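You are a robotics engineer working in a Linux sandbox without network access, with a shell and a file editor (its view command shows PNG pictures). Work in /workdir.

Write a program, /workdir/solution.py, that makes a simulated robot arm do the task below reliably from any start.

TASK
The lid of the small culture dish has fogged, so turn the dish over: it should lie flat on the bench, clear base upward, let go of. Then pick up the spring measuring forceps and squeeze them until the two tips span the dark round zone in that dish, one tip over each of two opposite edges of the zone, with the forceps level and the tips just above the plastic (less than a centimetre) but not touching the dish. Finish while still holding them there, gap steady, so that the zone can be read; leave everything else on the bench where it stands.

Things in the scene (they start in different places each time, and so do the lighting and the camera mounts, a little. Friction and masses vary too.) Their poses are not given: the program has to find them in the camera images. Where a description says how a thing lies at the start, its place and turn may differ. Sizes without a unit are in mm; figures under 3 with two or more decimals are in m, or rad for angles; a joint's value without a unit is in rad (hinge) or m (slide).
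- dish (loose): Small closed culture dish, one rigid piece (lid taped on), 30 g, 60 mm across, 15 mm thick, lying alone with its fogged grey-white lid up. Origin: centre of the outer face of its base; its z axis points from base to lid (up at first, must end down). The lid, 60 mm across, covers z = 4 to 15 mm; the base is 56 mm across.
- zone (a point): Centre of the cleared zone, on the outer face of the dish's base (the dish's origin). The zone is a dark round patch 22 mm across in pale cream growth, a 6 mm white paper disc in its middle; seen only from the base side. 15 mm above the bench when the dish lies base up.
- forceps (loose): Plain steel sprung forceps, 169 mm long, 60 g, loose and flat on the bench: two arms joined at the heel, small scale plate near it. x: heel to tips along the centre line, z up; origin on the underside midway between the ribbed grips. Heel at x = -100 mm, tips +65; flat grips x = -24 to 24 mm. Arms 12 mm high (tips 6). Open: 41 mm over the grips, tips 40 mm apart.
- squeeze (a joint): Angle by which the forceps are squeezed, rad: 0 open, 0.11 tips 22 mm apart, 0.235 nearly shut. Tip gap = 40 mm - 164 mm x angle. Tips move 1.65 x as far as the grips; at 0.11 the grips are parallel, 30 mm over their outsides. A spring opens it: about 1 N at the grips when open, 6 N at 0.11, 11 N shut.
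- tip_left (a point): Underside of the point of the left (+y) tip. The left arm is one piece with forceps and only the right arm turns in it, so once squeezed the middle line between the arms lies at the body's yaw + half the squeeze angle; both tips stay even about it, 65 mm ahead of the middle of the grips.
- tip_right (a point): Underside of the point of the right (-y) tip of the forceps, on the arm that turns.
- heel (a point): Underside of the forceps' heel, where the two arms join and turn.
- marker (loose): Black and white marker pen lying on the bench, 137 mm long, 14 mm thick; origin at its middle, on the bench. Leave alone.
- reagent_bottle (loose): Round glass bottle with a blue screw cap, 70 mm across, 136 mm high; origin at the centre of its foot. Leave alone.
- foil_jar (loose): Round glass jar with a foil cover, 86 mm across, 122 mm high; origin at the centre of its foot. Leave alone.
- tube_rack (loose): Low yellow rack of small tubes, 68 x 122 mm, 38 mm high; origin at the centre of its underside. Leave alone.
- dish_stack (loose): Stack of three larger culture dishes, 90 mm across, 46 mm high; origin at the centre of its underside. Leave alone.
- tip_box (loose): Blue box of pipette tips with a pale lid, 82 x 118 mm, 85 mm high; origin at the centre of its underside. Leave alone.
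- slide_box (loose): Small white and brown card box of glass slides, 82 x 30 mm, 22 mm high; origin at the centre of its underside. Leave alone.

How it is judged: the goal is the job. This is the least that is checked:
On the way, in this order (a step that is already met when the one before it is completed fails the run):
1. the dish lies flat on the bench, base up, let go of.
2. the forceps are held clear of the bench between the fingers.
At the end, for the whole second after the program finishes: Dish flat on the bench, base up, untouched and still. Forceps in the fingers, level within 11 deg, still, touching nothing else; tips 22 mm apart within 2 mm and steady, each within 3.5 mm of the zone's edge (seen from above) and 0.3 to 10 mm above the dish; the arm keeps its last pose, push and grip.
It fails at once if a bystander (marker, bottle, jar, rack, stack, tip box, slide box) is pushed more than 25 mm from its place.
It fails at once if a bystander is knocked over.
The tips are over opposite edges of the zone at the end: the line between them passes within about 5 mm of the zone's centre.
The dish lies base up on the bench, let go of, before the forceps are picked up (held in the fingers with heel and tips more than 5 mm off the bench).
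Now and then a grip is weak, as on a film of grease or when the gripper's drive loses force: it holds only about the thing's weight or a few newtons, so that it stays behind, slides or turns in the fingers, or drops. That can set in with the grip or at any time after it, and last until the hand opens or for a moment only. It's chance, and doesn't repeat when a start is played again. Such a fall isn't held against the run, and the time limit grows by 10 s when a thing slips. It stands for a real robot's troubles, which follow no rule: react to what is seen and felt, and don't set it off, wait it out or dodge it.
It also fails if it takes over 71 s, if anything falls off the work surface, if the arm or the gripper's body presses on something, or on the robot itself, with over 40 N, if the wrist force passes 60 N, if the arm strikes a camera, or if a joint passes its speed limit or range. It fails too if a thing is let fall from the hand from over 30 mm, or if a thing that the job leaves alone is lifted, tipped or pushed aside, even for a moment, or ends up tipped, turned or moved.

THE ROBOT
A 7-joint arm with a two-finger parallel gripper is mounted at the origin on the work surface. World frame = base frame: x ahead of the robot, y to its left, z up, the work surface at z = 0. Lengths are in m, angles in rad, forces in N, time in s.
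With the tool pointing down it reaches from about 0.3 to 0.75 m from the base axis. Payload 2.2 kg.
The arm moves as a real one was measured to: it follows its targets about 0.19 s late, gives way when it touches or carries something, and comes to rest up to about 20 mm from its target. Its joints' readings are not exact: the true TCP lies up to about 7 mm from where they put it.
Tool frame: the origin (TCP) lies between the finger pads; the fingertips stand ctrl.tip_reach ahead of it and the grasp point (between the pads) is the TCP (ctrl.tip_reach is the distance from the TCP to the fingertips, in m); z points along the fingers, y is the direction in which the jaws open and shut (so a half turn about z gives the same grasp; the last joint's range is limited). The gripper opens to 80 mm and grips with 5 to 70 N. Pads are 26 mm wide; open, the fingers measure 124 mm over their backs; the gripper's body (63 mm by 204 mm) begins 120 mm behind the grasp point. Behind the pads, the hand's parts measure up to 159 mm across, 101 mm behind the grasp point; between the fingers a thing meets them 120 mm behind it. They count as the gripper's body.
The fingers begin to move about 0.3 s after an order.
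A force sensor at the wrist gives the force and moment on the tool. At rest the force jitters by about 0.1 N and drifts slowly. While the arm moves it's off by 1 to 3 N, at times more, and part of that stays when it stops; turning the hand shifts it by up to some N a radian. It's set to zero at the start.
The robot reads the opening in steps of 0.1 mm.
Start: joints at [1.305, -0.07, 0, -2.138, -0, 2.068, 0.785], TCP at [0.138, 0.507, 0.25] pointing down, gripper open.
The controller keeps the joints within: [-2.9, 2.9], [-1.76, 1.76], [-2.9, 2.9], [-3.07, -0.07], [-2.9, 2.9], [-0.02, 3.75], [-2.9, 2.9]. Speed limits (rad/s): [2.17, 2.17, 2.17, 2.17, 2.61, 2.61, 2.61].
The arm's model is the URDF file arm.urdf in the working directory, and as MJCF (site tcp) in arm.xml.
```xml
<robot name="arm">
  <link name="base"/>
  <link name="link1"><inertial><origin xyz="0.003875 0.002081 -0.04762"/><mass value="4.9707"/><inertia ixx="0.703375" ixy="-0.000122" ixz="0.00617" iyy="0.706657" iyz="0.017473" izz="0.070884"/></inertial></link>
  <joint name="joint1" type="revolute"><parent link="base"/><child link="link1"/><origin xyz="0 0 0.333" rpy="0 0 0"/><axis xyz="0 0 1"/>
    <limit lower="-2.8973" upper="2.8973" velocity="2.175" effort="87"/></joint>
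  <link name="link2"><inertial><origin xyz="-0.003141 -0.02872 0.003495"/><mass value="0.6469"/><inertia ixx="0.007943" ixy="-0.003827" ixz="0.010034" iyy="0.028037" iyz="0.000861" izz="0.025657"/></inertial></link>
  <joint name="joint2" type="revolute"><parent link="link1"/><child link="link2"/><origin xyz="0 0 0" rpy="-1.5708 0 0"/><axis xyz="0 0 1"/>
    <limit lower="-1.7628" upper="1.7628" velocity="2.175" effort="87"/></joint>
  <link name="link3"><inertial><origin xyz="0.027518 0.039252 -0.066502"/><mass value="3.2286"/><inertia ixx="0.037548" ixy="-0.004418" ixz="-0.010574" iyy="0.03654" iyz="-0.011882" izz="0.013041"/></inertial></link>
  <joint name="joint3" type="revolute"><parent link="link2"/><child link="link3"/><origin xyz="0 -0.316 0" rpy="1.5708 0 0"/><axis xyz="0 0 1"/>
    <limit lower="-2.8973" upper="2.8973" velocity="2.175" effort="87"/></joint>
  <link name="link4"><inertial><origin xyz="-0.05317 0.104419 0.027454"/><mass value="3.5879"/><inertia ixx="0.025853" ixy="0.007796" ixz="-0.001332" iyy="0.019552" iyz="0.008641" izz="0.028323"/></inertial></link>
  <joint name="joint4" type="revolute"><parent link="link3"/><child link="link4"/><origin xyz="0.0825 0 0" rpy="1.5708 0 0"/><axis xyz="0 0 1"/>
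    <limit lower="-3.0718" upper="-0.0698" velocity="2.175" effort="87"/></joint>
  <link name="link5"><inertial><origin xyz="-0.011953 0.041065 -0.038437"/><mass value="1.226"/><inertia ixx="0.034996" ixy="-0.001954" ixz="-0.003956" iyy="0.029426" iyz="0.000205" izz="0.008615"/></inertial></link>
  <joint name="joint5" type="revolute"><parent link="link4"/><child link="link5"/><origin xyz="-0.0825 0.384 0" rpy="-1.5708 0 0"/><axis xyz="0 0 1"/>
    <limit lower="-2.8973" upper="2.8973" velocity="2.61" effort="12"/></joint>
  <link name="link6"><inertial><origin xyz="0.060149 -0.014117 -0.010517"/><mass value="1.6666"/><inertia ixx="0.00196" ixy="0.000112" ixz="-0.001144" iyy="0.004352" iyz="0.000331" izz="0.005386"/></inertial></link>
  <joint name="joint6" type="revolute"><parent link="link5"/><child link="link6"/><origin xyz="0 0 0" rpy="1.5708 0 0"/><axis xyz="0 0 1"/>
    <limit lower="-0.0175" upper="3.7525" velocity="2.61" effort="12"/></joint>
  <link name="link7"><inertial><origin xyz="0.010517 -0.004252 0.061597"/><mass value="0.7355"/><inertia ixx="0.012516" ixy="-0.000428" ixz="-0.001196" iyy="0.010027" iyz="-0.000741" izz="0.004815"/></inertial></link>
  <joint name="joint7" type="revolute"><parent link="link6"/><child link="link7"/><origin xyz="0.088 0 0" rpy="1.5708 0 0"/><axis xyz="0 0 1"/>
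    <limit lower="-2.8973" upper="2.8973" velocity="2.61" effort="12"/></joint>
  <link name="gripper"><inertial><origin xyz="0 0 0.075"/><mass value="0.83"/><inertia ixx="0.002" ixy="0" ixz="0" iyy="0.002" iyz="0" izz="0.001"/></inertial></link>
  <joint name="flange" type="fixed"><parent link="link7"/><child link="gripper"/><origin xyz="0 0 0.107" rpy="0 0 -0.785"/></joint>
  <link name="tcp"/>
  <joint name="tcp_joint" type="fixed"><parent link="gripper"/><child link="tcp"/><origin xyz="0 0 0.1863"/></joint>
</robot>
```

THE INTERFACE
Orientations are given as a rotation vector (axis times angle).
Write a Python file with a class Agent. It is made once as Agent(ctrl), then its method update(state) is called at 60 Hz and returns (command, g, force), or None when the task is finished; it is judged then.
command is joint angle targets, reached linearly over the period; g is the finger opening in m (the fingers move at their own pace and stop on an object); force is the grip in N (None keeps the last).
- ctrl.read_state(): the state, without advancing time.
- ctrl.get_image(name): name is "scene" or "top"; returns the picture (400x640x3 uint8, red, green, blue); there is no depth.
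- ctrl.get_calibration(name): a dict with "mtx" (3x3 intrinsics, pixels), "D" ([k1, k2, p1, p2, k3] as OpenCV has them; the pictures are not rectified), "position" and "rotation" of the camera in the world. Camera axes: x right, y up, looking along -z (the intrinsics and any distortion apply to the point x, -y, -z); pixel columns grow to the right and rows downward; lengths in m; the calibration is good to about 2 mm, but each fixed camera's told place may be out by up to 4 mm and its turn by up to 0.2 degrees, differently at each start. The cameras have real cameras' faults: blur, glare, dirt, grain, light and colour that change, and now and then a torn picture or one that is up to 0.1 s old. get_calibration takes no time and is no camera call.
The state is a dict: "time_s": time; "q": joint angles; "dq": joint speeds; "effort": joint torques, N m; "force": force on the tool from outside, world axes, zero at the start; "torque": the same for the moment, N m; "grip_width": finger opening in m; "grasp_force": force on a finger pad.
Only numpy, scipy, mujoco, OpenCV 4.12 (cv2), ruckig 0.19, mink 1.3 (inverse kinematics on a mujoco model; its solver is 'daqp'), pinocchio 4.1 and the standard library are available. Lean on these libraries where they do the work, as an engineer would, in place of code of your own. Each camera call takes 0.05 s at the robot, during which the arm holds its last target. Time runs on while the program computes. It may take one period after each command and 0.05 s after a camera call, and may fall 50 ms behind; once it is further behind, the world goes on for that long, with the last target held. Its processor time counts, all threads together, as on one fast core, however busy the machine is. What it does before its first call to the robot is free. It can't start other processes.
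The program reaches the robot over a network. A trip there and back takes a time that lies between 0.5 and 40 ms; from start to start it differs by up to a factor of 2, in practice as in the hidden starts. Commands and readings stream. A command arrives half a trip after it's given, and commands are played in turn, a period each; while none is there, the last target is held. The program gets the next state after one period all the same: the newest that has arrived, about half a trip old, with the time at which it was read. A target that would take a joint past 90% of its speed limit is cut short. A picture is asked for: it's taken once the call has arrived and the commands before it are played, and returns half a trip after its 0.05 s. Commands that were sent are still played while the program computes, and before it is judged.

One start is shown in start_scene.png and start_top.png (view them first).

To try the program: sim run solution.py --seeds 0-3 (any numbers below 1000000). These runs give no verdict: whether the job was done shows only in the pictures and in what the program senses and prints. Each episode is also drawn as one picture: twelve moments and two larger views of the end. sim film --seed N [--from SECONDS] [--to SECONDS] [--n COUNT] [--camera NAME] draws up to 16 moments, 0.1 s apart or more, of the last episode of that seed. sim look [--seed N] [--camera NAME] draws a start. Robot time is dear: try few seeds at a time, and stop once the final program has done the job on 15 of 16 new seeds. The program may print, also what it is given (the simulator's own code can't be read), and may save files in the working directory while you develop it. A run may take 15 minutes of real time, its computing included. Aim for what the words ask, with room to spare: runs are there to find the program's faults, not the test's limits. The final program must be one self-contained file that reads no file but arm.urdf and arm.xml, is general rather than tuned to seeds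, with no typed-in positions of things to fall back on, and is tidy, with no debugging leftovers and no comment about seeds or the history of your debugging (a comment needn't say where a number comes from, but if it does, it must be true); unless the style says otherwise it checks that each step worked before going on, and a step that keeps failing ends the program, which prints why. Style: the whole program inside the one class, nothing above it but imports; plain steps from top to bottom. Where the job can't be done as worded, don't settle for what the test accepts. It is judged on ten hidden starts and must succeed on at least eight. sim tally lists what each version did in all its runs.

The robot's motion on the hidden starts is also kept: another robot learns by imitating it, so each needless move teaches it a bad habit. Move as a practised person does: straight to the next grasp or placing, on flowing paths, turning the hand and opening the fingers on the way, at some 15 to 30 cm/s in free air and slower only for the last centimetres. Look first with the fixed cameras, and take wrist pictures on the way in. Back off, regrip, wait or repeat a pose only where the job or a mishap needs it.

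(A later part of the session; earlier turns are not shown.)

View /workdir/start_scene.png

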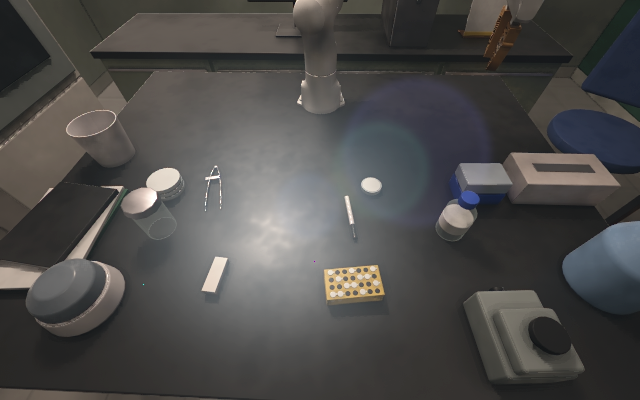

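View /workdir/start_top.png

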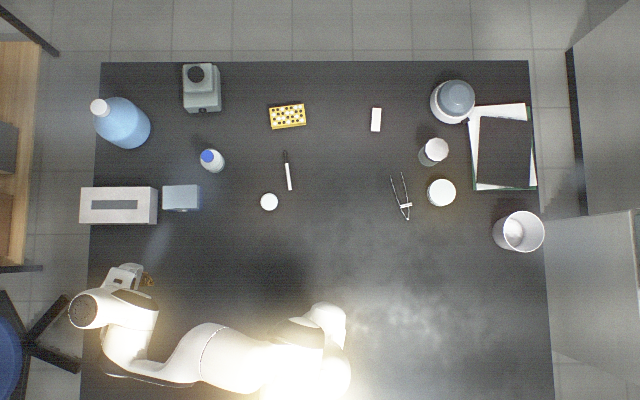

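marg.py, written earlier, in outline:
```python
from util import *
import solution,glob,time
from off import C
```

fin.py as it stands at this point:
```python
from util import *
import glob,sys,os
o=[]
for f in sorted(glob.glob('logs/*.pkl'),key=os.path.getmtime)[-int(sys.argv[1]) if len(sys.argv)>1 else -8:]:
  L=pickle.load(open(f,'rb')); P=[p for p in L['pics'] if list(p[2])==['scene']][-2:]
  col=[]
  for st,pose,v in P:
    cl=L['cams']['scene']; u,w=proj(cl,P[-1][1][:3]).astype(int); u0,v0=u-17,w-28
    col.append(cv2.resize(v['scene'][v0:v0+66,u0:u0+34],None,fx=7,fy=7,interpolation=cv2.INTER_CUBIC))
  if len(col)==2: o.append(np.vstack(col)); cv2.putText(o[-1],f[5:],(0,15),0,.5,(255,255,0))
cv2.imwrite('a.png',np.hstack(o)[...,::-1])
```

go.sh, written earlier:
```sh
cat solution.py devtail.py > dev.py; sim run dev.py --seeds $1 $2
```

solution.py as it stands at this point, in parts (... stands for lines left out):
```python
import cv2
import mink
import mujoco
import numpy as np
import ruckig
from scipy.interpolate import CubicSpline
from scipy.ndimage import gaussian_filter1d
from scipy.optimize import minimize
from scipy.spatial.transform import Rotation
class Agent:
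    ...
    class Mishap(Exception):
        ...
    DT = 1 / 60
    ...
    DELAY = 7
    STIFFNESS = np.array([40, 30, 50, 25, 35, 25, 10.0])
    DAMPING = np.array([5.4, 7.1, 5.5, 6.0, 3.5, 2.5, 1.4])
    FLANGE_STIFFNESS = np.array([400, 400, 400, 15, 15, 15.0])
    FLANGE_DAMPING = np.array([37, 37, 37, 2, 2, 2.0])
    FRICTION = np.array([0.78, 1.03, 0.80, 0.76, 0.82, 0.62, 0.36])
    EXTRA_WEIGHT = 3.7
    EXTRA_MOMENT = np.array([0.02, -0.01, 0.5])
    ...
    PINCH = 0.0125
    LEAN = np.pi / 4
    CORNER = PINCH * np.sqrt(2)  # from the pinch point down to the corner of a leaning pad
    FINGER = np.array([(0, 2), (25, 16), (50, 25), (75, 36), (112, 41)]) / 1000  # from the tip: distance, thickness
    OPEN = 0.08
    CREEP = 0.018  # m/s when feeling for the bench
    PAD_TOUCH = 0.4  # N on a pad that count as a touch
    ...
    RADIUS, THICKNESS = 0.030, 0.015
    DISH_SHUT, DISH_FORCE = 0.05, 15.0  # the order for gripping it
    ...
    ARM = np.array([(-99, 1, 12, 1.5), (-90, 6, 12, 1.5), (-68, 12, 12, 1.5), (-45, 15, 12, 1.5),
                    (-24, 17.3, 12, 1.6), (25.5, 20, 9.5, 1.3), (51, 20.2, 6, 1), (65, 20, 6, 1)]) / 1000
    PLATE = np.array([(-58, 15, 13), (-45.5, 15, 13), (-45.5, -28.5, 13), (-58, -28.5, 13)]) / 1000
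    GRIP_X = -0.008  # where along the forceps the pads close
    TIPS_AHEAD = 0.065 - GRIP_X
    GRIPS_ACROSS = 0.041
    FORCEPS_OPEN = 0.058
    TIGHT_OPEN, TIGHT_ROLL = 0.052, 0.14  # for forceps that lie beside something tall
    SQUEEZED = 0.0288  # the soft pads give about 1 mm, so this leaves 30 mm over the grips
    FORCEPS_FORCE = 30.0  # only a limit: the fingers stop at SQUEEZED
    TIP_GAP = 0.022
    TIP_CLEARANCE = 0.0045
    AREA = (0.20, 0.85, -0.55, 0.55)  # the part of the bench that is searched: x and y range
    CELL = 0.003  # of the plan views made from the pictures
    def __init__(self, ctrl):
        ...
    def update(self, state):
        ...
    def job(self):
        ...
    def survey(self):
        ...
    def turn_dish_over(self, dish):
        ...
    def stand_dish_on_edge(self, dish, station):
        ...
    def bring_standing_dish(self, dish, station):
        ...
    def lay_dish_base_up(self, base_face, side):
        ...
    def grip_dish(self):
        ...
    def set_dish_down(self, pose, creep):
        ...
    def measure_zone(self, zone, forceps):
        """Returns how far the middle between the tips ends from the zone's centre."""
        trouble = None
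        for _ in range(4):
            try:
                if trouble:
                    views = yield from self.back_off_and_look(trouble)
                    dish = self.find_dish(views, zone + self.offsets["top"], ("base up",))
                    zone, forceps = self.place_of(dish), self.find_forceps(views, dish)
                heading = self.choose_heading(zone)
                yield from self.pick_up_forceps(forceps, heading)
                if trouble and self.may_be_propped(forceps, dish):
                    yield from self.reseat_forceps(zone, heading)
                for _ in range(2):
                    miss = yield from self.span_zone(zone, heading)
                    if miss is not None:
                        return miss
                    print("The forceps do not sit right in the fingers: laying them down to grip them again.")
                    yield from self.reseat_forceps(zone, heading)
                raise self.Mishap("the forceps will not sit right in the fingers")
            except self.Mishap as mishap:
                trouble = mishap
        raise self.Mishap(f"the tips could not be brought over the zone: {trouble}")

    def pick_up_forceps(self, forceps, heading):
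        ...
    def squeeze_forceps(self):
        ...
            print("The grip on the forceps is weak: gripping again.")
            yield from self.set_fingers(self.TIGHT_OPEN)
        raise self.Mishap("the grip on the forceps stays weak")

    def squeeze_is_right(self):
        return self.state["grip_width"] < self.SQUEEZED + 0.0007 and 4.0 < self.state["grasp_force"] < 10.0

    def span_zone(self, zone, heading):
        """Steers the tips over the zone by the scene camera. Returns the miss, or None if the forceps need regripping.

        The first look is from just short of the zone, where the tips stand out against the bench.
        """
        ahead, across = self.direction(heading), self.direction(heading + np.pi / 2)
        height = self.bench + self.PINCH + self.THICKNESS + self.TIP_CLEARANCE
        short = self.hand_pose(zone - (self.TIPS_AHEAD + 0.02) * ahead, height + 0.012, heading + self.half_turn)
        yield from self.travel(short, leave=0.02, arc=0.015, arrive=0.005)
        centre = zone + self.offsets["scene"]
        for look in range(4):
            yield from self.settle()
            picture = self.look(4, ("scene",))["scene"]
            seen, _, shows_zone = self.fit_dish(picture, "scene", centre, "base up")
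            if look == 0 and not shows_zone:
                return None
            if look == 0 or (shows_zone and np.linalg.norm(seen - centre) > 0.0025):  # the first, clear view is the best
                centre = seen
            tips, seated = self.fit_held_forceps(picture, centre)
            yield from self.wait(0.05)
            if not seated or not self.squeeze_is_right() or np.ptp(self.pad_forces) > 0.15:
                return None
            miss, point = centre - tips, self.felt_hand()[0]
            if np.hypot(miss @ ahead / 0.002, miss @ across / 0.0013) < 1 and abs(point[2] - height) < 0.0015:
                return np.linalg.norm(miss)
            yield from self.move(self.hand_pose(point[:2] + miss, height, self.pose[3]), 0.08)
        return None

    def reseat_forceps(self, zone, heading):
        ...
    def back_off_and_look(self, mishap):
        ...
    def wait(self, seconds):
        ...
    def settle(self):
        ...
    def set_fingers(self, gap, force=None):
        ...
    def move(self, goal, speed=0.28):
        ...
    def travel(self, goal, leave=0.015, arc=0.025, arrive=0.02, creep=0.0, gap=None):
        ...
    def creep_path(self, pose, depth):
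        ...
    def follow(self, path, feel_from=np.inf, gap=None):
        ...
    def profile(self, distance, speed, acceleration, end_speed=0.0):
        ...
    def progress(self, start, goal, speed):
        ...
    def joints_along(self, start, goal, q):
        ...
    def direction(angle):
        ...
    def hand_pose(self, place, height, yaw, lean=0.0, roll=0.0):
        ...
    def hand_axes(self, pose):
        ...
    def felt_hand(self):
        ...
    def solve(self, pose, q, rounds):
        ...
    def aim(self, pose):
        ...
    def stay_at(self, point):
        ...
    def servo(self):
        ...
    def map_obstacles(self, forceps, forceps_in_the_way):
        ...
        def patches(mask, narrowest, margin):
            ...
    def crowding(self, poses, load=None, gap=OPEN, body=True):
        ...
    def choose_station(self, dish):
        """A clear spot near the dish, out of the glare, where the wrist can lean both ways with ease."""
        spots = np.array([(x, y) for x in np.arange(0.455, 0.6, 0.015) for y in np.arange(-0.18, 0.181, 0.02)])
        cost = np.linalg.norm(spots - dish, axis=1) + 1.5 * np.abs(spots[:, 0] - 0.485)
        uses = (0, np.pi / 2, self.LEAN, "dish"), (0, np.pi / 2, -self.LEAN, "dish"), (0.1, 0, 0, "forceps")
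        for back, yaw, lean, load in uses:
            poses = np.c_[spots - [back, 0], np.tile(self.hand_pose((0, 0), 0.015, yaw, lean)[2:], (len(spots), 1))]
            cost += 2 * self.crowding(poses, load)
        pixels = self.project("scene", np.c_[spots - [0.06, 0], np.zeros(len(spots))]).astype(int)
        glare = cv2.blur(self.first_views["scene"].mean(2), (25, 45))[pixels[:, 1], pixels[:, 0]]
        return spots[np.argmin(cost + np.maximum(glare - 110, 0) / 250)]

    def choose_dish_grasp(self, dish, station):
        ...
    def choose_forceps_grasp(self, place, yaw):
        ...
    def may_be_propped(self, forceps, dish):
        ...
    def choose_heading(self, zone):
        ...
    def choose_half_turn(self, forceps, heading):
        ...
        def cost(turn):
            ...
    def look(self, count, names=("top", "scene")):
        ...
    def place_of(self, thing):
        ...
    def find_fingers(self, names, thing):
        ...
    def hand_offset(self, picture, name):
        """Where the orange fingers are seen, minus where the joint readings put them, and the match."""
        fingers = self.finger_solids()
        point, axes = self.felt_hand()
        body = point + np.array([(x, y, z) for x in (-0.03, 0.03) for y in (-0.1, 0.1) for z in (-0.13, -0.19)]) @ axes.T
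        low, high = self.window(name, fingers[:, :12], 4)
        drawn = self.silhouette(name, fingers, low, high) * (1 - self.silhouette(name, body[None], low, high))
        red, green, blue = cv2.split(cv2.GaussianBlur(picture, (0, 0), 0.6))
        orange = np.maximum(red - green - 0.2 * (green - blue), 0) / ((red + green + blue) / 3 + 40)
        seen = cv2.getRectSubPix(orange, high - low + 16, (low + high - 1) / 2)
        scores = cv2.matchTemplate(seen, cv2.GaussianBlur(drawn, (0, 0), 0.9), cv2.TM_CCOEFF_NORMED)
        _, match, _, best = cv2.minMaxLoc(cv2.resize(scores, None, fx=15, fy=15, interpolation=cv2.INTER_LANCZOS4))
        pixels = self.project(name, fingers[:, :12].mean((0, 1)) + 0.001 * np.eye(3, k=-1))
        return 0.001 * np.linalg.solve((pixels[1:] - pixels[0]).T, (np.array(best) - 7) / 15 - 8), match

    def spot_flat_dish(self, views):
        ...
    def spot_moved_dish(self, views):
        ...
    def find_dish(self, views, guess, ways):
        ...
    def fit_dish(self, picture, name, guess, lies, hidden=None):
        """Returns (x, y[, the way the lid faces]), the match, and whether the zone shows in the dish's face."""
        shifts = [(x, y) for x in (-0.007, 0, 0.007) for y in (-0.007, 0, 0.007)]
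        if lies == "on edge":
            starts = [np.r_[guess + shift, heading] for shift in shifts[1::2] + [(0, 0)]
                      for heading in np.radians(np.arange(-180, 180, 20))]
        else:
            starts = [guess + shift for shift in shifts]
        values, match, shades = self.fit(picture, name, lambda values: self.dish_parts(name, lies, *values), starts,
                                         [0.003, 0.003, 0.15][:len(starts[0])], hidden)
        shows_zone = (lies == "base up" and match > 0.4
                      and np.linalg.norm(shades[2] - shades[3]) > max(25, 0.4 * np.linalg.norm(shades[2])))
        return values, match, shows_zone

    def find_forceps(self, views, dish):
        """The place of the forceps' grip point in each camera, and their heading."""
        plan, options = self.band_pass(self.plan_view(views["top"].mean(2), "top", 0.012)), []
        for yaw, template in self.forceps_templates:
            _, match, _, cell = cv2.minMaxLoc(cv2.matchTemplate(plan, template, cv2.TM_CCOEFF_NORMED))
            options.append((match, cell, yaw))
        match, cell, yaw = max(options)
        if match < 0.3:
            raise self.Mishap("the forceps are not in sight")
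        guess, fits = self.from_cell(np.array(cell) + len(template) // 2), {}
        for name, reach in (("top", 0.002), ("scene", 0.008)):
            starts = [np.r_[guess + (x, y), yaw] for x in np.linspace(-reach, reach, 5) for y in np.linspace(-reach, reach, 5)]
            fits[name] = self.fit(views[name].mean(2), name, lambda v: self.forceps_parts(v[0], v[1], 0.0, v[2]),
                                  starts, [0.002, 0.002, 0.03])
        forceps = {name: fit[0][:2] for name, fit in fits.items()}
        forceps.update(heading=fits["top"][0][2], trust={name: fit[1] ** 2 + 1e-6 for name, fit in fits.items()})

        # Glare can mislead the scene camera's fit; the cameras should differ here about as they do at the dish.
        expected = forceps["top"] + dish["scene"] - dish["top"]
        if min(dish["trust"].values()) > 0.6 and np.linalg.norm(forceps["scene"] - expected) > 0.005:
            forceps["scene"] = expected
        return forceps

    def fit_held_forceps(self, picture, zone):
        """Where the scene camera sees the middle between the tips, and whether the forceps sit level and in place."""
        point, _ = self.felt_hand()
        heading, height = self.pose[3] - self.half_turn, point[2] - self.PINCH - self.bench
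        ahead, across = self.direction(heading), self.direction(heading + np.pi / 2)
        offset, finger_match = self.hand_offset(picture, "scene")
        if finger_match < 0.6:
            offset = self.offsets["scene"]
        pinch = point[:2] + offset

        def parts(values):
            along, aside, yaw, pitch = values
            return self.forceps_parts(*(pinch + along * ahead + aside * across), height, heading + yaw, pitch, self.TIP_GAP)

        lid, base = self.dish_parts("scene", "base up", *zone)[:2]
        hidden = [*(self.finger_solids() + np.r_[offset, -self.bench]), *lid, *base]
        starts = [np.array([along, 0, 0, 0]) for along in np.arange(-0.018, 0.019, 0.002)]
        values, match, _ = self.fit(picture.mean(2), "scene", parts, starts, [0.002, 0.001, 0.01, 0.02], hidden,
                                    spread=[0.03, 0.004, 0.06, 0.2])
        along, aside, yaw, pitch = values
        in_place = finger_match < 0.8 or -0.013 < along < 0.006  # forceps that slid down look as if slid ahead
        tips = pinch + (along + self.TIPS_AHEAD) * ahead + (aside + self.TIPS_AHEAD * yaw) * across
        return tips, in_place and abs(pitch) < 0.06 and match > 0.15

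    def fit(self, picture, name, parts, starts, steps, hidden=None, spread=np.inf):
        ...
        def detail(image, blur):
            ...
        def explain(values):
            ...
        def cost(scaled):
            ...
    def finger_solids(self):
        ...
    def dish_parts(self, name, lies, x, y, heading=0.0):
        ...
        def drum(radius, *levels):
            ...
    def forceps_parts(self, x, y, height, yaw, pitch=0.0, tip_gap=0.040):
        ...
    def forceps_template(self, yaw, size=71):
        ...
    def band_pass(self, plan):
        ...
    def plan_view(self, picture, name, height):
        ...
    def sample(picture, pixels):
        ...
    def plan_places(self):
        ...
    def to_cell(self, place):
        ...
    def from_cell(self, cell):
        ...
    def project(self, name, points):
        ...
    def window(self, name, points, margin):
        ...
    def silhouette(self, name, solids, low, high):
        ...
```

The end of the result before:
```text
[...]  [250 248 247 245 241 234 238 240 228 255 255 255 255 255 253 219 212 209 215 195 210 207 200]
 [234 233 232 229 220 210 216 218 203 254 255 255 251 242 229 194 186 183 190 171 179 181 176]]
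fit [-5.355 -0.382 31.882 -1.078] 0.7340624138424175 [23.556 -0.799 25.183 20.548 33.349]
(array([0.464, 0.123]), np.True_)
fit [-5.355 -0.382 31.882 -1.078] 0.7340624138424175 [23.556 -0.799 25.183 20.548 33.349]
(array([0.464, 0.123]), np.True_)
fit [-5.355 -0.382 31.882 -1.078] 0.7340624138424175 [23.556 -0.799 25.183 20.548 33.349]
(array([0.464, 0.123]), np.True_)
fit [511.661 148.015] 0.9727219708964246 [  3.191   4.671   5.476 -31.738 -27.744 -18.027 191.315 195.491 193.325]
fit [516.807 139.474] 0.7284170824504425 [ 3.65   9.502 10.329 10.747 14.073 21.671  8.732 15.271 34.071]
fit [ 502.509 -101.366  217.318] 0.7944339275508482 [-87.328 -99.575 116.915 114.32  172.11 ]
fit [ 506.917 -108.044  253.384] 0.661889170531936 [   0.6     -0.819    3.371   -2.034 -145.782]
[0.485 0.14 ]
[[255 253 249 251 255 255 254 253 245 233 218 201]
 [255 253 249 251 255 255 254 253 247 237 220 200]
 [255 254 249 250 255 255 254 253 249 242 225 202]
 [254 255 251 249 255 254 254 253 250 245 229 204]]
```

```bash
cd /workdir && cp solution.py v3.py && python - <<'E'
s=open('solution.py').read()
def rep(a,b):
    global s
    assert s.count(a)==1,a
    s=s.replace(a,b)
rep('''        plan, options = self.band_pass(self.plan_view(views["top"].mean(2), "top", 0.012)), []
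        for yaw, template in self.forceps_templates:
            _, match, _, cell = cv2.minMaxLoc(cv2.matchTemplate(plan, template, cv2.TM_CCOEFF_NORMED))
''','''        plan, options = self.band_pass(self.plan_view(views["top"].mean(2), "top", 0.012)), []
        plan = np.tanh(plan / np.float32(0.14 * np.percentile(np.abs(plan), 97)))  # faint arms count as much as bright things
        for yaw, template in self.forceps_templates:
            _, match, _, cell = cv2.minMaxLoc(cv2.matchTemplate(plan, template / np.abs(template).sum(), cv2.TM_CCORR))
''')
rep("if match < 0.3:\n            raise self.Mishap(\"the forceps are","if match < 0.45:\n            raise self.Mishap(\"the forceps are")
rep("max(25, 0.4 *","max(10, 0.4 *")
rep("np.maximum(glare - 110, 0) / 250)]","np.interp(glare, (110, 235, 255), (0, 0.5, 1.5)))]")
rep('''        pixels = self.project(name, fingers[:, :12].mean((0, 1))''','''        if min(drawn.std(), seen.std()) < 1e-3:  # the fingers are hidden, or lost in glare
            match = 0.0
        pixels = self.project(name, fingers[:, :12].mean((0, 1))''')
rep('''                for _ in range(2):
                    miss = yield from self.span_zone(zone, heading)
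''','''                for reseated in (False, True):
                    miss = yield from self.span_zone(zone, heading, reseated)
''')
rep("def span_zone(self, zone, heading):","def span_zone(self, zone, heading, reseated):")
rep("self.fit_held_forceps(picture, centre)","self.fit_held_forceps(picture, centre, reseated)")
rep("def fit_held_forceps(self, picture, zone):","def fit_held_forceps(self, picture, zone, reseated):")
rep("in_place = finger_match < 0.8 or -0.013","in_place = reseated or finger_match < 0.8 or -0.013")
open('solution.py','w').write(s)
E
cat > chk.py <<'E'
from marg import *
import v3
b=v3.Agent(C(load(0)))
for s in sets:
    v=use(s); b.cameras=a.cameras
    d=a.find_dish(v,a.spot_flat_dish(v),('lid up',)); f=a.find_forceps(v,d); g=b.find_forceps(v,d)
    z=[]
    of=a.fit
    def fit(*x,**k):
        r=of(*x,**k); z.append((np.linalg.norm(r[2][2]-r[2][3]),np.linalg.norm(r[2][2]-r[2][3])/np.linalg.norm(r[2][2]))); return r
    a.fit=fit; sh=[bool(a.fit_dish(v[n],n,d[n],'base up')[2]) for n in v]; del a.fit
    print(s[0],1000*(f['top']-g['top']),1000*(f['scene']-g['scene']),round(f['heading']-g['heading'],3),np.sqrt(list(f['trust'].values())),np.array(z).ravel(),sh, 1000*(f['scene']-f['top']-d['scene']+d['top']))
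E
python chk.py
```

```text
0 [0. 0.] [0. 0.] 0.0 [0.718 0.754] [1.038 0.004 0.796 0.002] [False, False] [-1.431 -2.308]
1 [0. 0.] [-0.129 -0.132] 0.0 [0.805 0.738] [6.119 0.043 1.813 0.006] [False, False] [ 0.009 -1.112]
2 [0. 0.] [0. 0.] 0.0 [0.479 0.665] [0.656 0.002 3.542 0.011] [False, False] [0.262 1.417]
3 [0. 0.] [0. 0.] 0.0 [0.7   0.782] [0.76  0.002 0.902 0.003] [False, False] [ 0.63  -0.805]
4 [0. 0.] [-0.008  0.043] 0.0 [0.803 0.843] [1.899 0.007 2.863 0.009] [False, False] [ 1.338 -3.494]
5 [0. 0.] [0. 0.] 0.0 [0.807 0.819] [2.944 0.01  0.228 0.001] [False, False] [0.272 1.034]
6 [0. 0.] [0. 0.] 0.0 [0.773 0.738] [1.856 0.006 2.029 0.009] [False, False] [-0.55  -0.321]
7 [0. 0.] [0. 0.] 0.0 [0.785 0.847] [0.401 0.001 4.389 0.013] [False, False] [-0.063  0.308]
8 [0. 0.] [0. 0.] 0.0 [0.829 0.69 ] [0.775 0.002 2.551 0.008] [False, False] [0. 0.]
9 [0. 0.] [0. 0.] 0.0 [0.764 0.836] [3.802 0.014 3.166 0.009] [False, False] [-0.331 -0.425]
10 [0. 0.] [0. 0.] 0.0 [0.771 0.865] [1.39  0.004 3.451 0.018] [False, False] [ 0.51  -0.393]
11 [0. 0.] [0. 0.] 0.0 [0.556 0.717] [3.434 0.021 2.129 0.007] [False, False] [-0.339  0.986]
12 [0. 0.] [0. 0.] 0.0 [0.852 0.867] [2.506 0.008 0.418 0.001] [False, False] [-0.772 -1.292]
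13 [0. 0.] [0. 0.] 0.0 [0.78  0.878] [0.712 0.002 1.27  0.004] [False, False] [ 1.238 -0.412]
14 [0. 0.] [0. 0.] 0.0 [0.81  0.736] [2.683 0.011 0.848 0.003] [False, False] [-1.067 -1.205]
15 [0. 0.] [0. 0.] 0.0 [0.695 0.677] [1.074 0.004 2.819 0.008] [False, False] [-0.696  1.532]
16 [0. 0.] [0. 0.] 0.0 [0.735 0.576] [1.432 0.005 1.097 0.006] [False, False] [-0.674 -2.722]
17 [0. 0.] [0. 0.] 0.0 [0.77  0.837] [0.583 0.002 2.705 0.012] [False, False] [0.28  0.409]
18 [0. 0.] [0. 0.] 0.0 [0.832 0.816] [4.213 0.018 1.214 0.004] [False, False] [ 1.239 -1.379]
19 [-0.01  -0.077] [0.426 0.135] 0.0 [0.83  0.873] [1.886 0.007 1.92  0.006] [False, False] [0.863 1.078]
20 [0. 0.] [0. 0.] 0.0 [0.818 0.671] [4.149 0.014 1.869 0.009] [False, False] [ 1.14  -0.456]
21 [0. 0.] [0. 0.] 0.0 [0.773 0.78 ] [3.251 0.013 4.833 0.021] [False, False] [ 0.382 -1.616]
22 [-0.193 -0.074] [0.067 0.081] 0.002 [0.759 0.841] [1.082 0.004 1.428 0.004] [False, False] [-0.266 -0.769]
23 [0. 0.] [0. 0.] 0.0 [0.635 0.671] [0.971 0.003 3.726 0.011] [False, False] [0.405 0.291]
24 [0. 0.] [ 0.24  -0.185] 0.0 [0.803 0.849] [0.732 0.002 1.347 0.004] [False, False] [ 0.9   -1.027]
25 [0. 0.] [0. 0.] 0.0 [0.816 0.801] [0.942 0.003 5.513 0.017] [False, False] [-2.191  0.54 ]
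26 [0. 0.] [0. 0.] 0.0 [0.834 0.877] [0.416 0.001 7.133 0.022] [False, False] [ 2.15  -0.427]
27 [0. 0.] [0.121 0.068] 0.0 [0.817 0.872] [0.117 0.    2.166 0.01 ] [False, False] [ 2.422 -0.593]
28 [0. 0.] [0. 0.] 0.0 [0.803 0.883] [1.19  0.004 1.249 0.004] [False, False] [-0.114  0.494]
29 [0. 0.] [0. 0.] 0.0 [0.729 0.641] [2.733 0.01  3.027 0.014] [False, False] [-2.103  0.014]
30 [0. 0.] [0. 0.] 0.0 [0.779 0.726] [1.563 0.005 0.161 0.   ] [False, False] [-1.336 -0.125]
31 [0. 0.] [0. 0.] 0.0 [0.798 0.895] [0.461 0.002 0.24  0.056] [False, False] [-5.035  3.166]
32 [0. 0.] [0. 0.] 0.0 [0.806 0.855] [4.519 0.018 2.422 0.009] [False, False] [-0.244  1.07 ]
33 [0. 0.] [0. 0.] 0.0 [0.827 0.748] [1.494 0.005 0.971 0.003] [False, False] [ 0.547 -0.253]
34 [0. 0.] [0. 0.] 0.0 [0.81  0.798] [2.475 0.008 1.624 0.005] [False, False] [ 0.156 -1.813]
35 [0. 0.] [0. 0.] 0.0 [0.836 0.831] [1.409 0.005 1.008 0.005] [False, False] [ 0.153 -0.171]
36 [0. 0.] [0. 0.] 0.0 [0.849 0.761] [2.679 0.012 3.587 0.01 ] [False, False] [-0.144  1.632]
37 [0. 0.] [0. 0.] 0.0 [0.754 0.842] [1.994 0.006 0.223 0.001] [False, False] [-0.311 -3.683]
38 [0. 0.] [-0.05   0.135] 0.0 [0.788 0.812] [2.147 0.007 0.352 0.001] [False, False] [-1.338 -0.799]
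39 [0. 0.] [0. 0.] 0.0 [0.808 0.811] [1.237 0.006 3.214 0.01 ] [False, False] [ 1.47  -1.259]
40 [0. 0.] [0. 0.] 0.0 [0.793 0.807] [0.665 0.002 0.515 0.002] [False, False] [-1.192  2.135]
41 [0. 0.] [0. 0.] 0.0 [0.785 0.673] [1.199 0.004 1.725 0.005] [False, False] [ 0.469 -0.773]
42 [0. 0.] [0. 0.] 0.0 [0.812 0.83 ] [1.184 0.004 1.234 0.003] [False, False] [-0.717 -1.578]
43 [0. 0.] [0. 0.] 0.0 [0.809 0.761] [2.281 0.007 3.13  0.033] [False, False] [-0.246 -0.964]
44 [0. 0.] [0. 0.] 0.0 [0.825 0.871] [1.17  0.004 0.416 0.002] [False, False] [ 1.06  -0.061]
45 [0. 0.] [-0.103 -0.035] 0.0 [0.501 0.84 ] [2.006 0.007 1.06  0.012] [False, False] [-0.207 -2.526]
46 [0. 0.] [0. 0.] 0.0 [0.748 0.841] [0.68  0.002 2.015 0.018] [False, False] [-0.908 -1.044]
47 [0. 0.] [0. 0.] 0.0 [0.519 0.699] [0.992 0.004 2.296 0.007] [False, False] [1.754 0.655]
241841 [0. 0.] [0.38  0.303] 0.0 [0.625 0.769] [1.138 0.004 1.828 0.007] [False, False] [0.63  1.111]
242832 [0. 0.] [0. 0.] 0.0 [0.801 0.453] [4.805 0.028 2.784 0.009] [False, False] [-0.342 -3.748]
245589 [0. 0.] [0. 0.] 0.0 [0.745 0.798] [0.445 0.001 1.977 0.006] [False, False] [-1.851  2.275]
246893 [0. 0.] [0. 0.] 0.0 [0.74  0.613] [0.546 0.002 3.733 0.011] [False, False] [1.532 0.324]
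253801 [0. 0.] [0. 0.] 0.0 [0.783 0.869] [0.819 0.003 0.397 0.003] [False, False] [-1.509 -0.569]
258985 [0. 0.] [0. 0.] 0.0 [0.785 0.387] [2.011 0.007 0.644 0.002] [False, False] [-0.  0.]
264761 [0. 0.] [0. 0.] 0.0 [0.818 0.818] [0.897 0.003 2.197 0.01 ] [False, False] [-2.174 -1.192]
266514 [86.825 15.054] [86.94  13.755] 3.114 [0.796 0.773] [0.663 0.002 2.505 0.008] [False, False] [-1.005 -0.548]
271895 [0. 0.] [0. 0.] 0.0 [0.8   0.866] [0.651 0.002 6.617 0.022] [False, False] [-2.406  0.524]
277321 [0. 0.] [0. 0.] 0.0 [0.794 0.662] [0.519 0.002 0.251 0.007] [False, False] [-0.737  1.863]
```

```bash
cd /workdir && sh go.sh 200,203 && python fin.py 2
```

View /workdir/a.png

```text
seed 200: ran (39.28 s, 0.59 s of it while the program computed)
  peaks (forces smoothed over 0.04 s; joint_speed as a share of its limit): {'wrist_N': 4.58, 'joint_speed': 0.7}
  printed:
    Looking again: the dish slipped out of the fingers.
    Done: the dish lies base up and the tips span the zone, 0.7 mm off its centre by the camera.
    logs/266514.pkl
seed 203: ran (27.56 s, 0.55 s of it while the program computed)
  peaks (forces smoothed over 0.04 s; joint_speed as a share of its limit): {'wrist_N': 5.44, 'joint_speed': 0.73}
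  printed:
    Done: the dish lies base up and the tips span the zone, 0.3 mm off its centre by the camera.
    logs/277321.pkl
seed 200 drawn, picture: /workdir/pics/film_96_200.png
seed 203 drawn, picture: /workdir/pics/film_96_203.png
2 run
```

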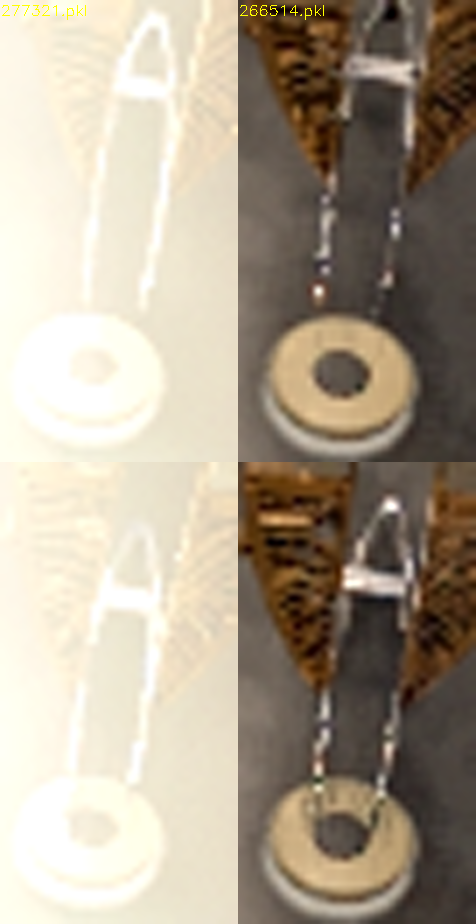

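```bash
cd /workdir && sim run solution.py --seeds 300-307
```

```text
seed 300: ran (29.82 s, 0.46 s of it while the program computed)
  peaks (forces smoothed over 0.04 s; joint_speed as a share of its limit): {'wrist_N': 5.69, 'joint_speed': 0.73}
  printed:
    Done: the dish lies base up and the tips span the zone, 1.2 mm off its centre by the camera.
seed 301: ran (29.11 s, 0.47 s of it while the program computed)
  peaks (forces smoothed over 0.04 s; joint_speed as a share of its limit): {'wrist_N': 4.19, 'joint_speed': 0.72}
  printed:
    Done: the dish lies base up and the tips span the zone, 1.1 mm off its centre by the camera.
seed 302: ran (29.85 s, 0.47 s of it while the program computed)
  peaks (forces smoothed over 0.04 s; joint_speed as a share of its limit): {'wrist_N': 5.34, 'joint_speed': 0.72}
  printed:
    Done: the dish lies base up and the tips span the zone, 1.2 mm off its centre by the camera.
seed 303: ran (31.38 s, 0.57 s of it while the program computed)
  peaks (forces smoothed over 0.04 s; joint_speed as a share of its limit): {'wrist_N': 4.22, 'joint_speed': 0.72}
  printed:
    Done: the dish lies base up and the tips span the zone, 0.6 mm off its centre by the camera.
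seed 304: ran (29.03 s, 0.49 s of it while the program computed)
  peaks (forces smoothed over 0.04 s; joint_speed as a share of its limit): {'wrist_N': 5.19, 'joint_speed': 0.72}
  printed:
    Done: the dish lies base up and the tips span the zone, 0.5 mm off its centre by the camera.
seed 305: ran (30.49 s, 0.46 s of it while the program computed)
  peaks (forces smoothed over 0.04 s; joint_speed as a share of its limit): {'wrist_N': 4.59, 'joint_speed': 0.72}
  printed:
    Done: the dish lies base up and the tips span the zone, 1.3 mm off its centre by the camera.
seed 306: ran (30.49 s, 0.47 s of it while the program computed)
  peaks (forces smoothed over 0.04 s; joint_speed as a share of its limit): {'wrist_N': 6.04, 'joint_speed': 0.7}
  printed:
    Done: the dish lies base up and the tips span the zone, 0.2 mm off its centre by the camera.
seed 307: ran (28.23 s, 0.48 s of it while the program computed)
  peaks (forces smoothed over 0.04 s; joint_speed as a share of its limit): {'wrist_N': 4.04, 'joint_speed': 0.72}
  printed:
    Done: the dish lies base up and the tips span the zone, 1.2 mm off its centre by the camera.
seed 300 drawn, picture: /workdir/pics/film_104_300.png
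seed 301 drawn, picture: /workdir/pics/film_104_301.png
seed 302 drawn, picture: /workdir/pics/film_104_302.png
seed 303 drawn, picture: /workdir/pics/film_104_303.png
seed 304 drawn, picture: /workdir/pics/film_104_304.png
seed 305 drawn, picture: /workdir/pics/film_104_305.png
seed 306 drawn, picture: /workdir/pics/film_104_306.png
seed 307 drawn, picture: /workdir/pics/film_104_307.png
8 run
```

```bash
cd /workdir && python - <<'E'
import cv2,numpy as np
o=[cv2.imread(f'pics/film_104_{s}.png')[675:,600:][60:360,120:520] for s in range(300,308)]
o=[cv2.resize(i,None,fx=1.25,fy=1.25,interpolation=cv2.INTER_CUBIC) for i in o]
cv2.imwrite('a.png',np.vstack([np.hstack(o[:4]),np.hstack(o[4:])]))
E
```

View /workdir/a.png

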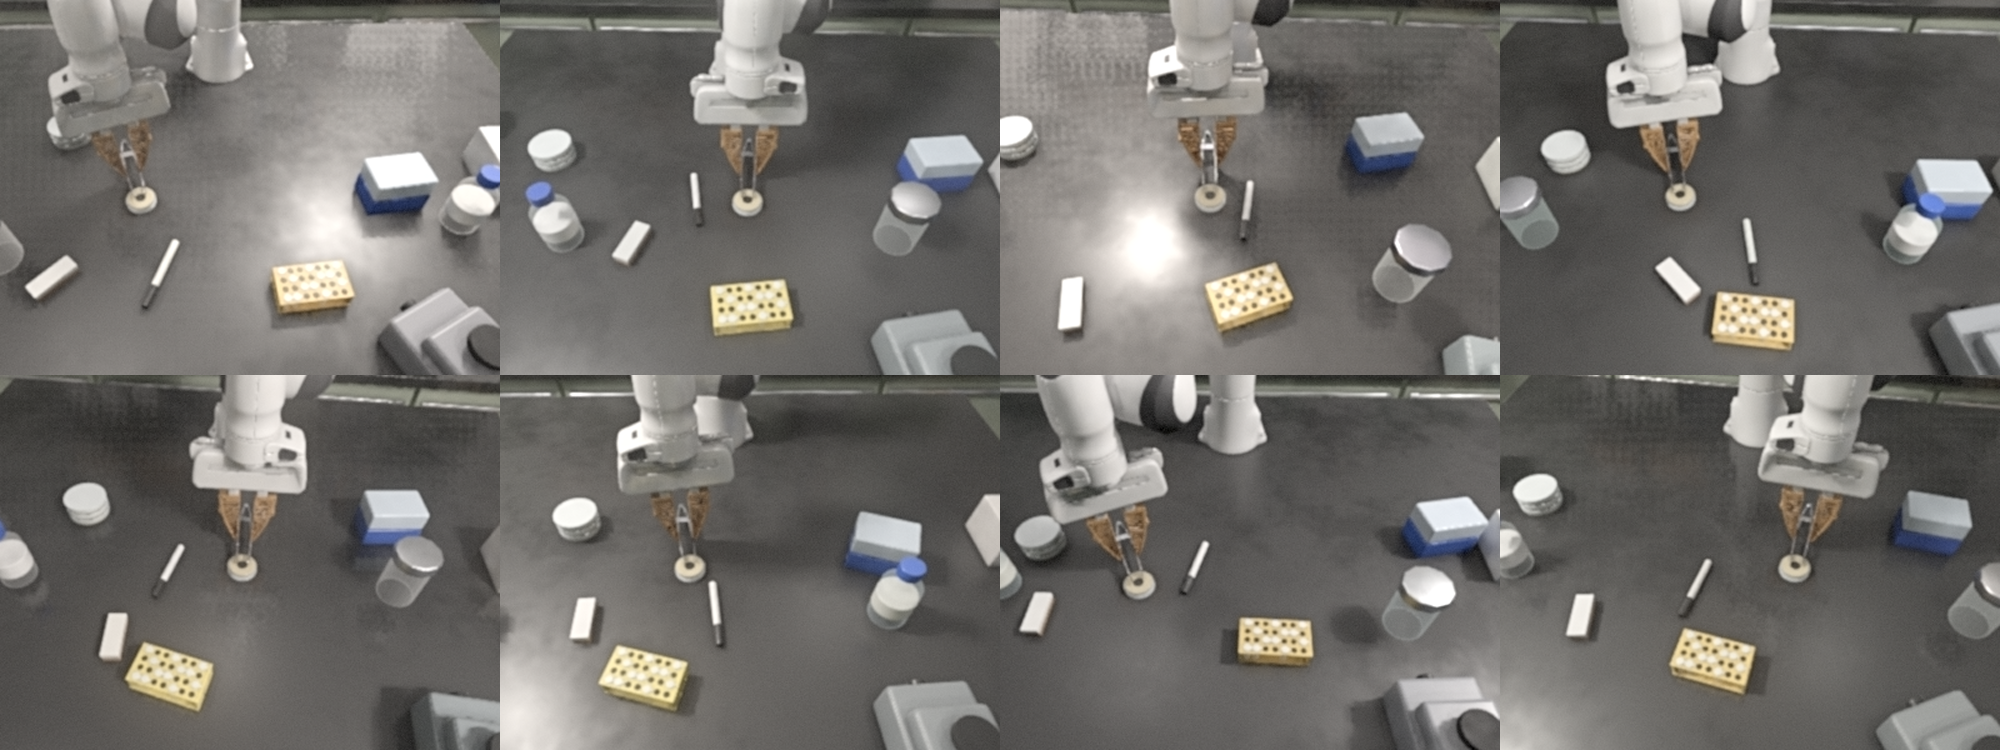

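```bash
cd /workdir && sim run solution.py --seeds 308-315; sim tally | tail -5
```

```text
seed 308: ran (30.77 s, 0.53 s of it while the program computed)
  peaks (forces smoothed over 0.04 s; joint_speed as a share of its limit): {'wrist_N': 5.01, 'joint_speed': 0.72}
  printed:
    Done: the dish lies base up and the tips span the zone, 1.2 mm off its centre by the camera.
seed 309: stopped at 71.00 s: out of time (71.0 s, 0.74 s of it while the program computed)
  peaks (forces smoothed over 0.04 s; joint_speed as a share of its limit): {'wrist_N': 5.88, 'joint_speed': 0.67}
  printed:
    The forceps do not sit right in the fingers: laying them down to grip them again.
    The forceps do not sit right in the fingers: laying them down to grip them again.
    Looking again: the forceps will not sit right in the fingers.
    The forceps do not sit right in the fingers: laying them down to grip them again.
    The forceps do not sit right in the fingers: laying them down to grip them again.
    Looking again: the forceps will not sit right in the fingers.
    The forceps do not sit right in the fingers: laying them down to grip them again.
seed 310: ran (27.26 s, 0.42 s of it while the program computed)
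  peaks (forces smoothed over 0.04 s; joint_speed as a share of its limit): {'wrist_N': 5.52, 'joint_speed': 0.72}
  printed:
    Done: the dish lies base up and the tips span the zone, 1.2 mm off its centre by the camera.
seed 311: ran (27.01 s, 0.48 s of it while the program computed)
  peaks (forces smoothed over 0.04 s; joint_speed as a share of its limit): {'wrist_N': 4.55, 'joint_speed': 0.68}
  printed:
    Done: the dish lies base up and the tips span the zone, 0.5 mm off its centre by the camera.
seed 312: ran (27.17 s, 0.45 s of it while the program computed)
  peaks (forces smoothed over 0.04 s; joint_speed as a share of its limit): {'wrist_N': 5.66, 'joint_speed': 0.72}
  printed:
    Done: the dish lies base up and the tips span the zone, 0.6 mm off its centre by the camera.
seed 313: ran (27.96 s, 0.47 s of it while the program computed)
  peaks (forces smoothed over 0.04 s; joint_speed as a share of its limit): {'wrist_N': 5.25, 'joint_speed': 0.73}
  printed:
    Done: the dish lies base up and the tips span the zone, 1.1 mm off its centre by the camera.
seed 314: ran (30.62 s, 0.41 s of it while the program computed)
  peaks (forces smoothed over 0.04 s; joint_speed as a share of its limit): {'wrist_N': 5.13, 'joint_speed': 0.73}
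  printed:
    Done: the dish lies base up and the tips span the zone, 0.5 mm off its centre by the camera.
seed 315: ran (27.27 s, 0.42 s of it while the program computed)
  peaks (forces smoothed over 0.04 s; joint_speed as a share of its limit): {'wrist_N': 5.01, 'joint_speed': 0.68}
  printed:
    Done: the dish lies base up and the tips span the zone, 0.3 mm off its centre by the camera.
seed 308 drawn, picture: /workdir/pics/film_112_308.png
seed 309 drawn, picture: /workdir/pics/film_112_309.png
seed 310 drawn, picture: /workdir/pics/film_112_310.png
seed 311 drawn, picture: /workdir/pics/film_112_311.png
seed 312 drawn, picture: /workdir/pics/film_112_312.png
seed 313 drawn, picture: /workdir/pics/film_112_313.png
seed 314 drawn, picture: /workdir/pics/film_112_314.png
seed 315 drawn, picture: /workdir/pics/film_112_315.png
8 run
version 18, dev.py: 4 runs, on seeds 108-111; peak wrist force 7 N, highest fall 0 mm, largest shift of a thing to be left alone 0 mm
version 19, solution.py: 8 runs, on seeds 200-207; peak wrist force 8 N, highest fall 0 mm, largest shift of a thing to be left alone 0 mm
version 20, dev.py: 2 runs, on seeds 200,203; peak wrist force 6 N, highest fall 0 mm, largest shift of a thing to be left alone 0 mm
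version 21, dev.py: 2 runs, on seeds 200,203; peak wrist force 5 N, highest fall 9 mm, largest shift of a thing to be left alone 0 mm
version 22, solution.py as it stands: 16 runs, on seeds 300-315; peak wrist force 6 N, highest fall 0 mm, largest shift of a thing to be left alone 0 mm
```

```bash
cd /workdir && python - <<'E'
import cv2,numpy as np
o=[cv2.imread(f'pics/film_112_{s}.png')[675:,600:][60:360,120:520] for s in range(308,316)]
o=[cv2.resize(i,None,fx=1.25,fy=1.25,interpolation=cv2.INTER_CUBIC) for i in o]
cv2.imwrite('a.png',np.vstack([np.hstack(o[:4]),np.hstack(o[4:])]))
E
sim look --seed 309 --camera scene; sim film --seed 309 --from 22 --to 33 --n 12 --camera scene
```

View /workdir/a.png

View /workdir/pics/film_112_309.png

```text
picture: /workdir/pics/look_3.png
picture: /workdir/pics/part_1_309.png
```

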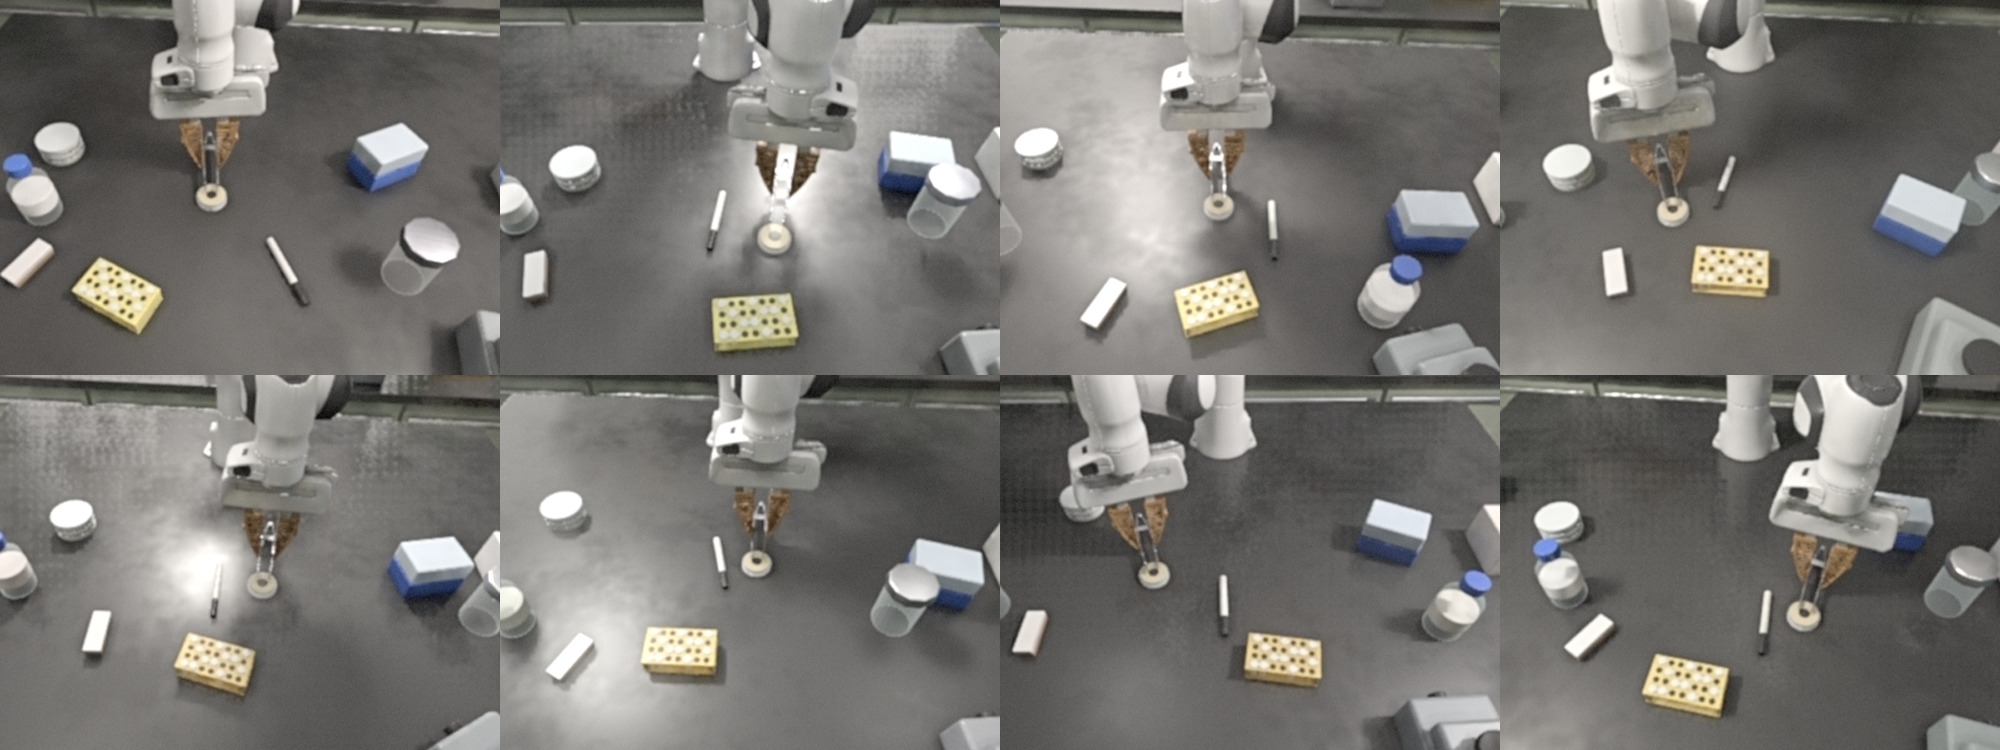

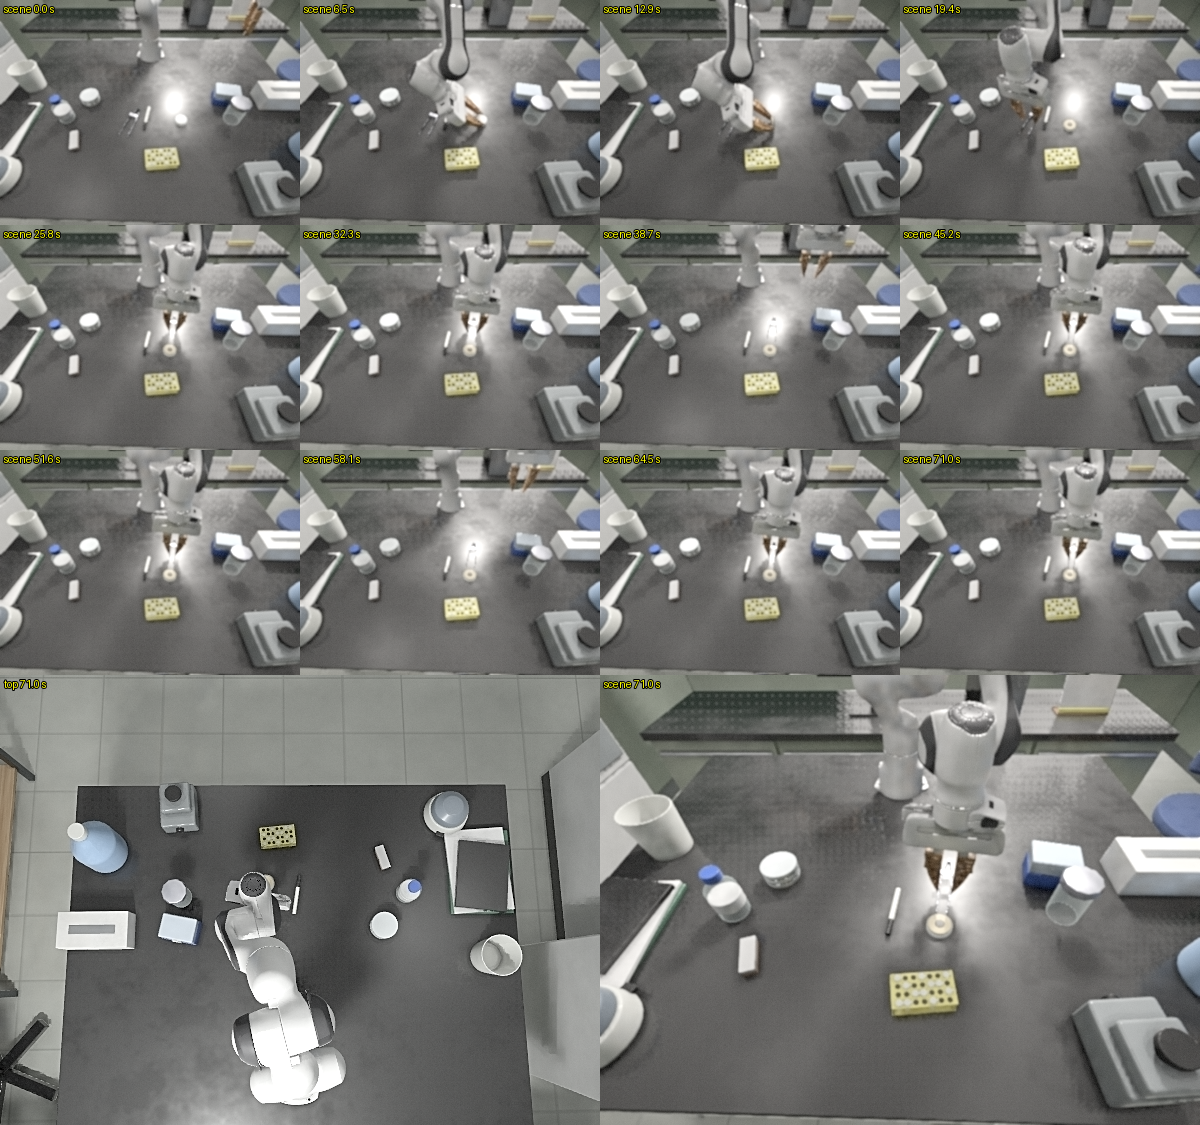

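```bash
cd /workdir && python - <<'E'
import ast
s=open('solution.py').read(); t=ast.parse(s)
print({type(n).__name__ for n in t.body}, sum(isinstance(n,ast.ClassDef) for n in t.body), len(s.splitlines()))
E
grep -n -i -E "seed|debug|pickle|open\(|note\(|TODO" solution.py; sim tally | tail -1
```

```text
{'Import', 'ClassDef', 'ImportFrom'} 1 877
version 22, solution.py as it stands: 16 runs, on seeds 300-315; peak wrist force 6 N, highest fall 0 mm, largest shift of a thing to be left alone 0 mm
```

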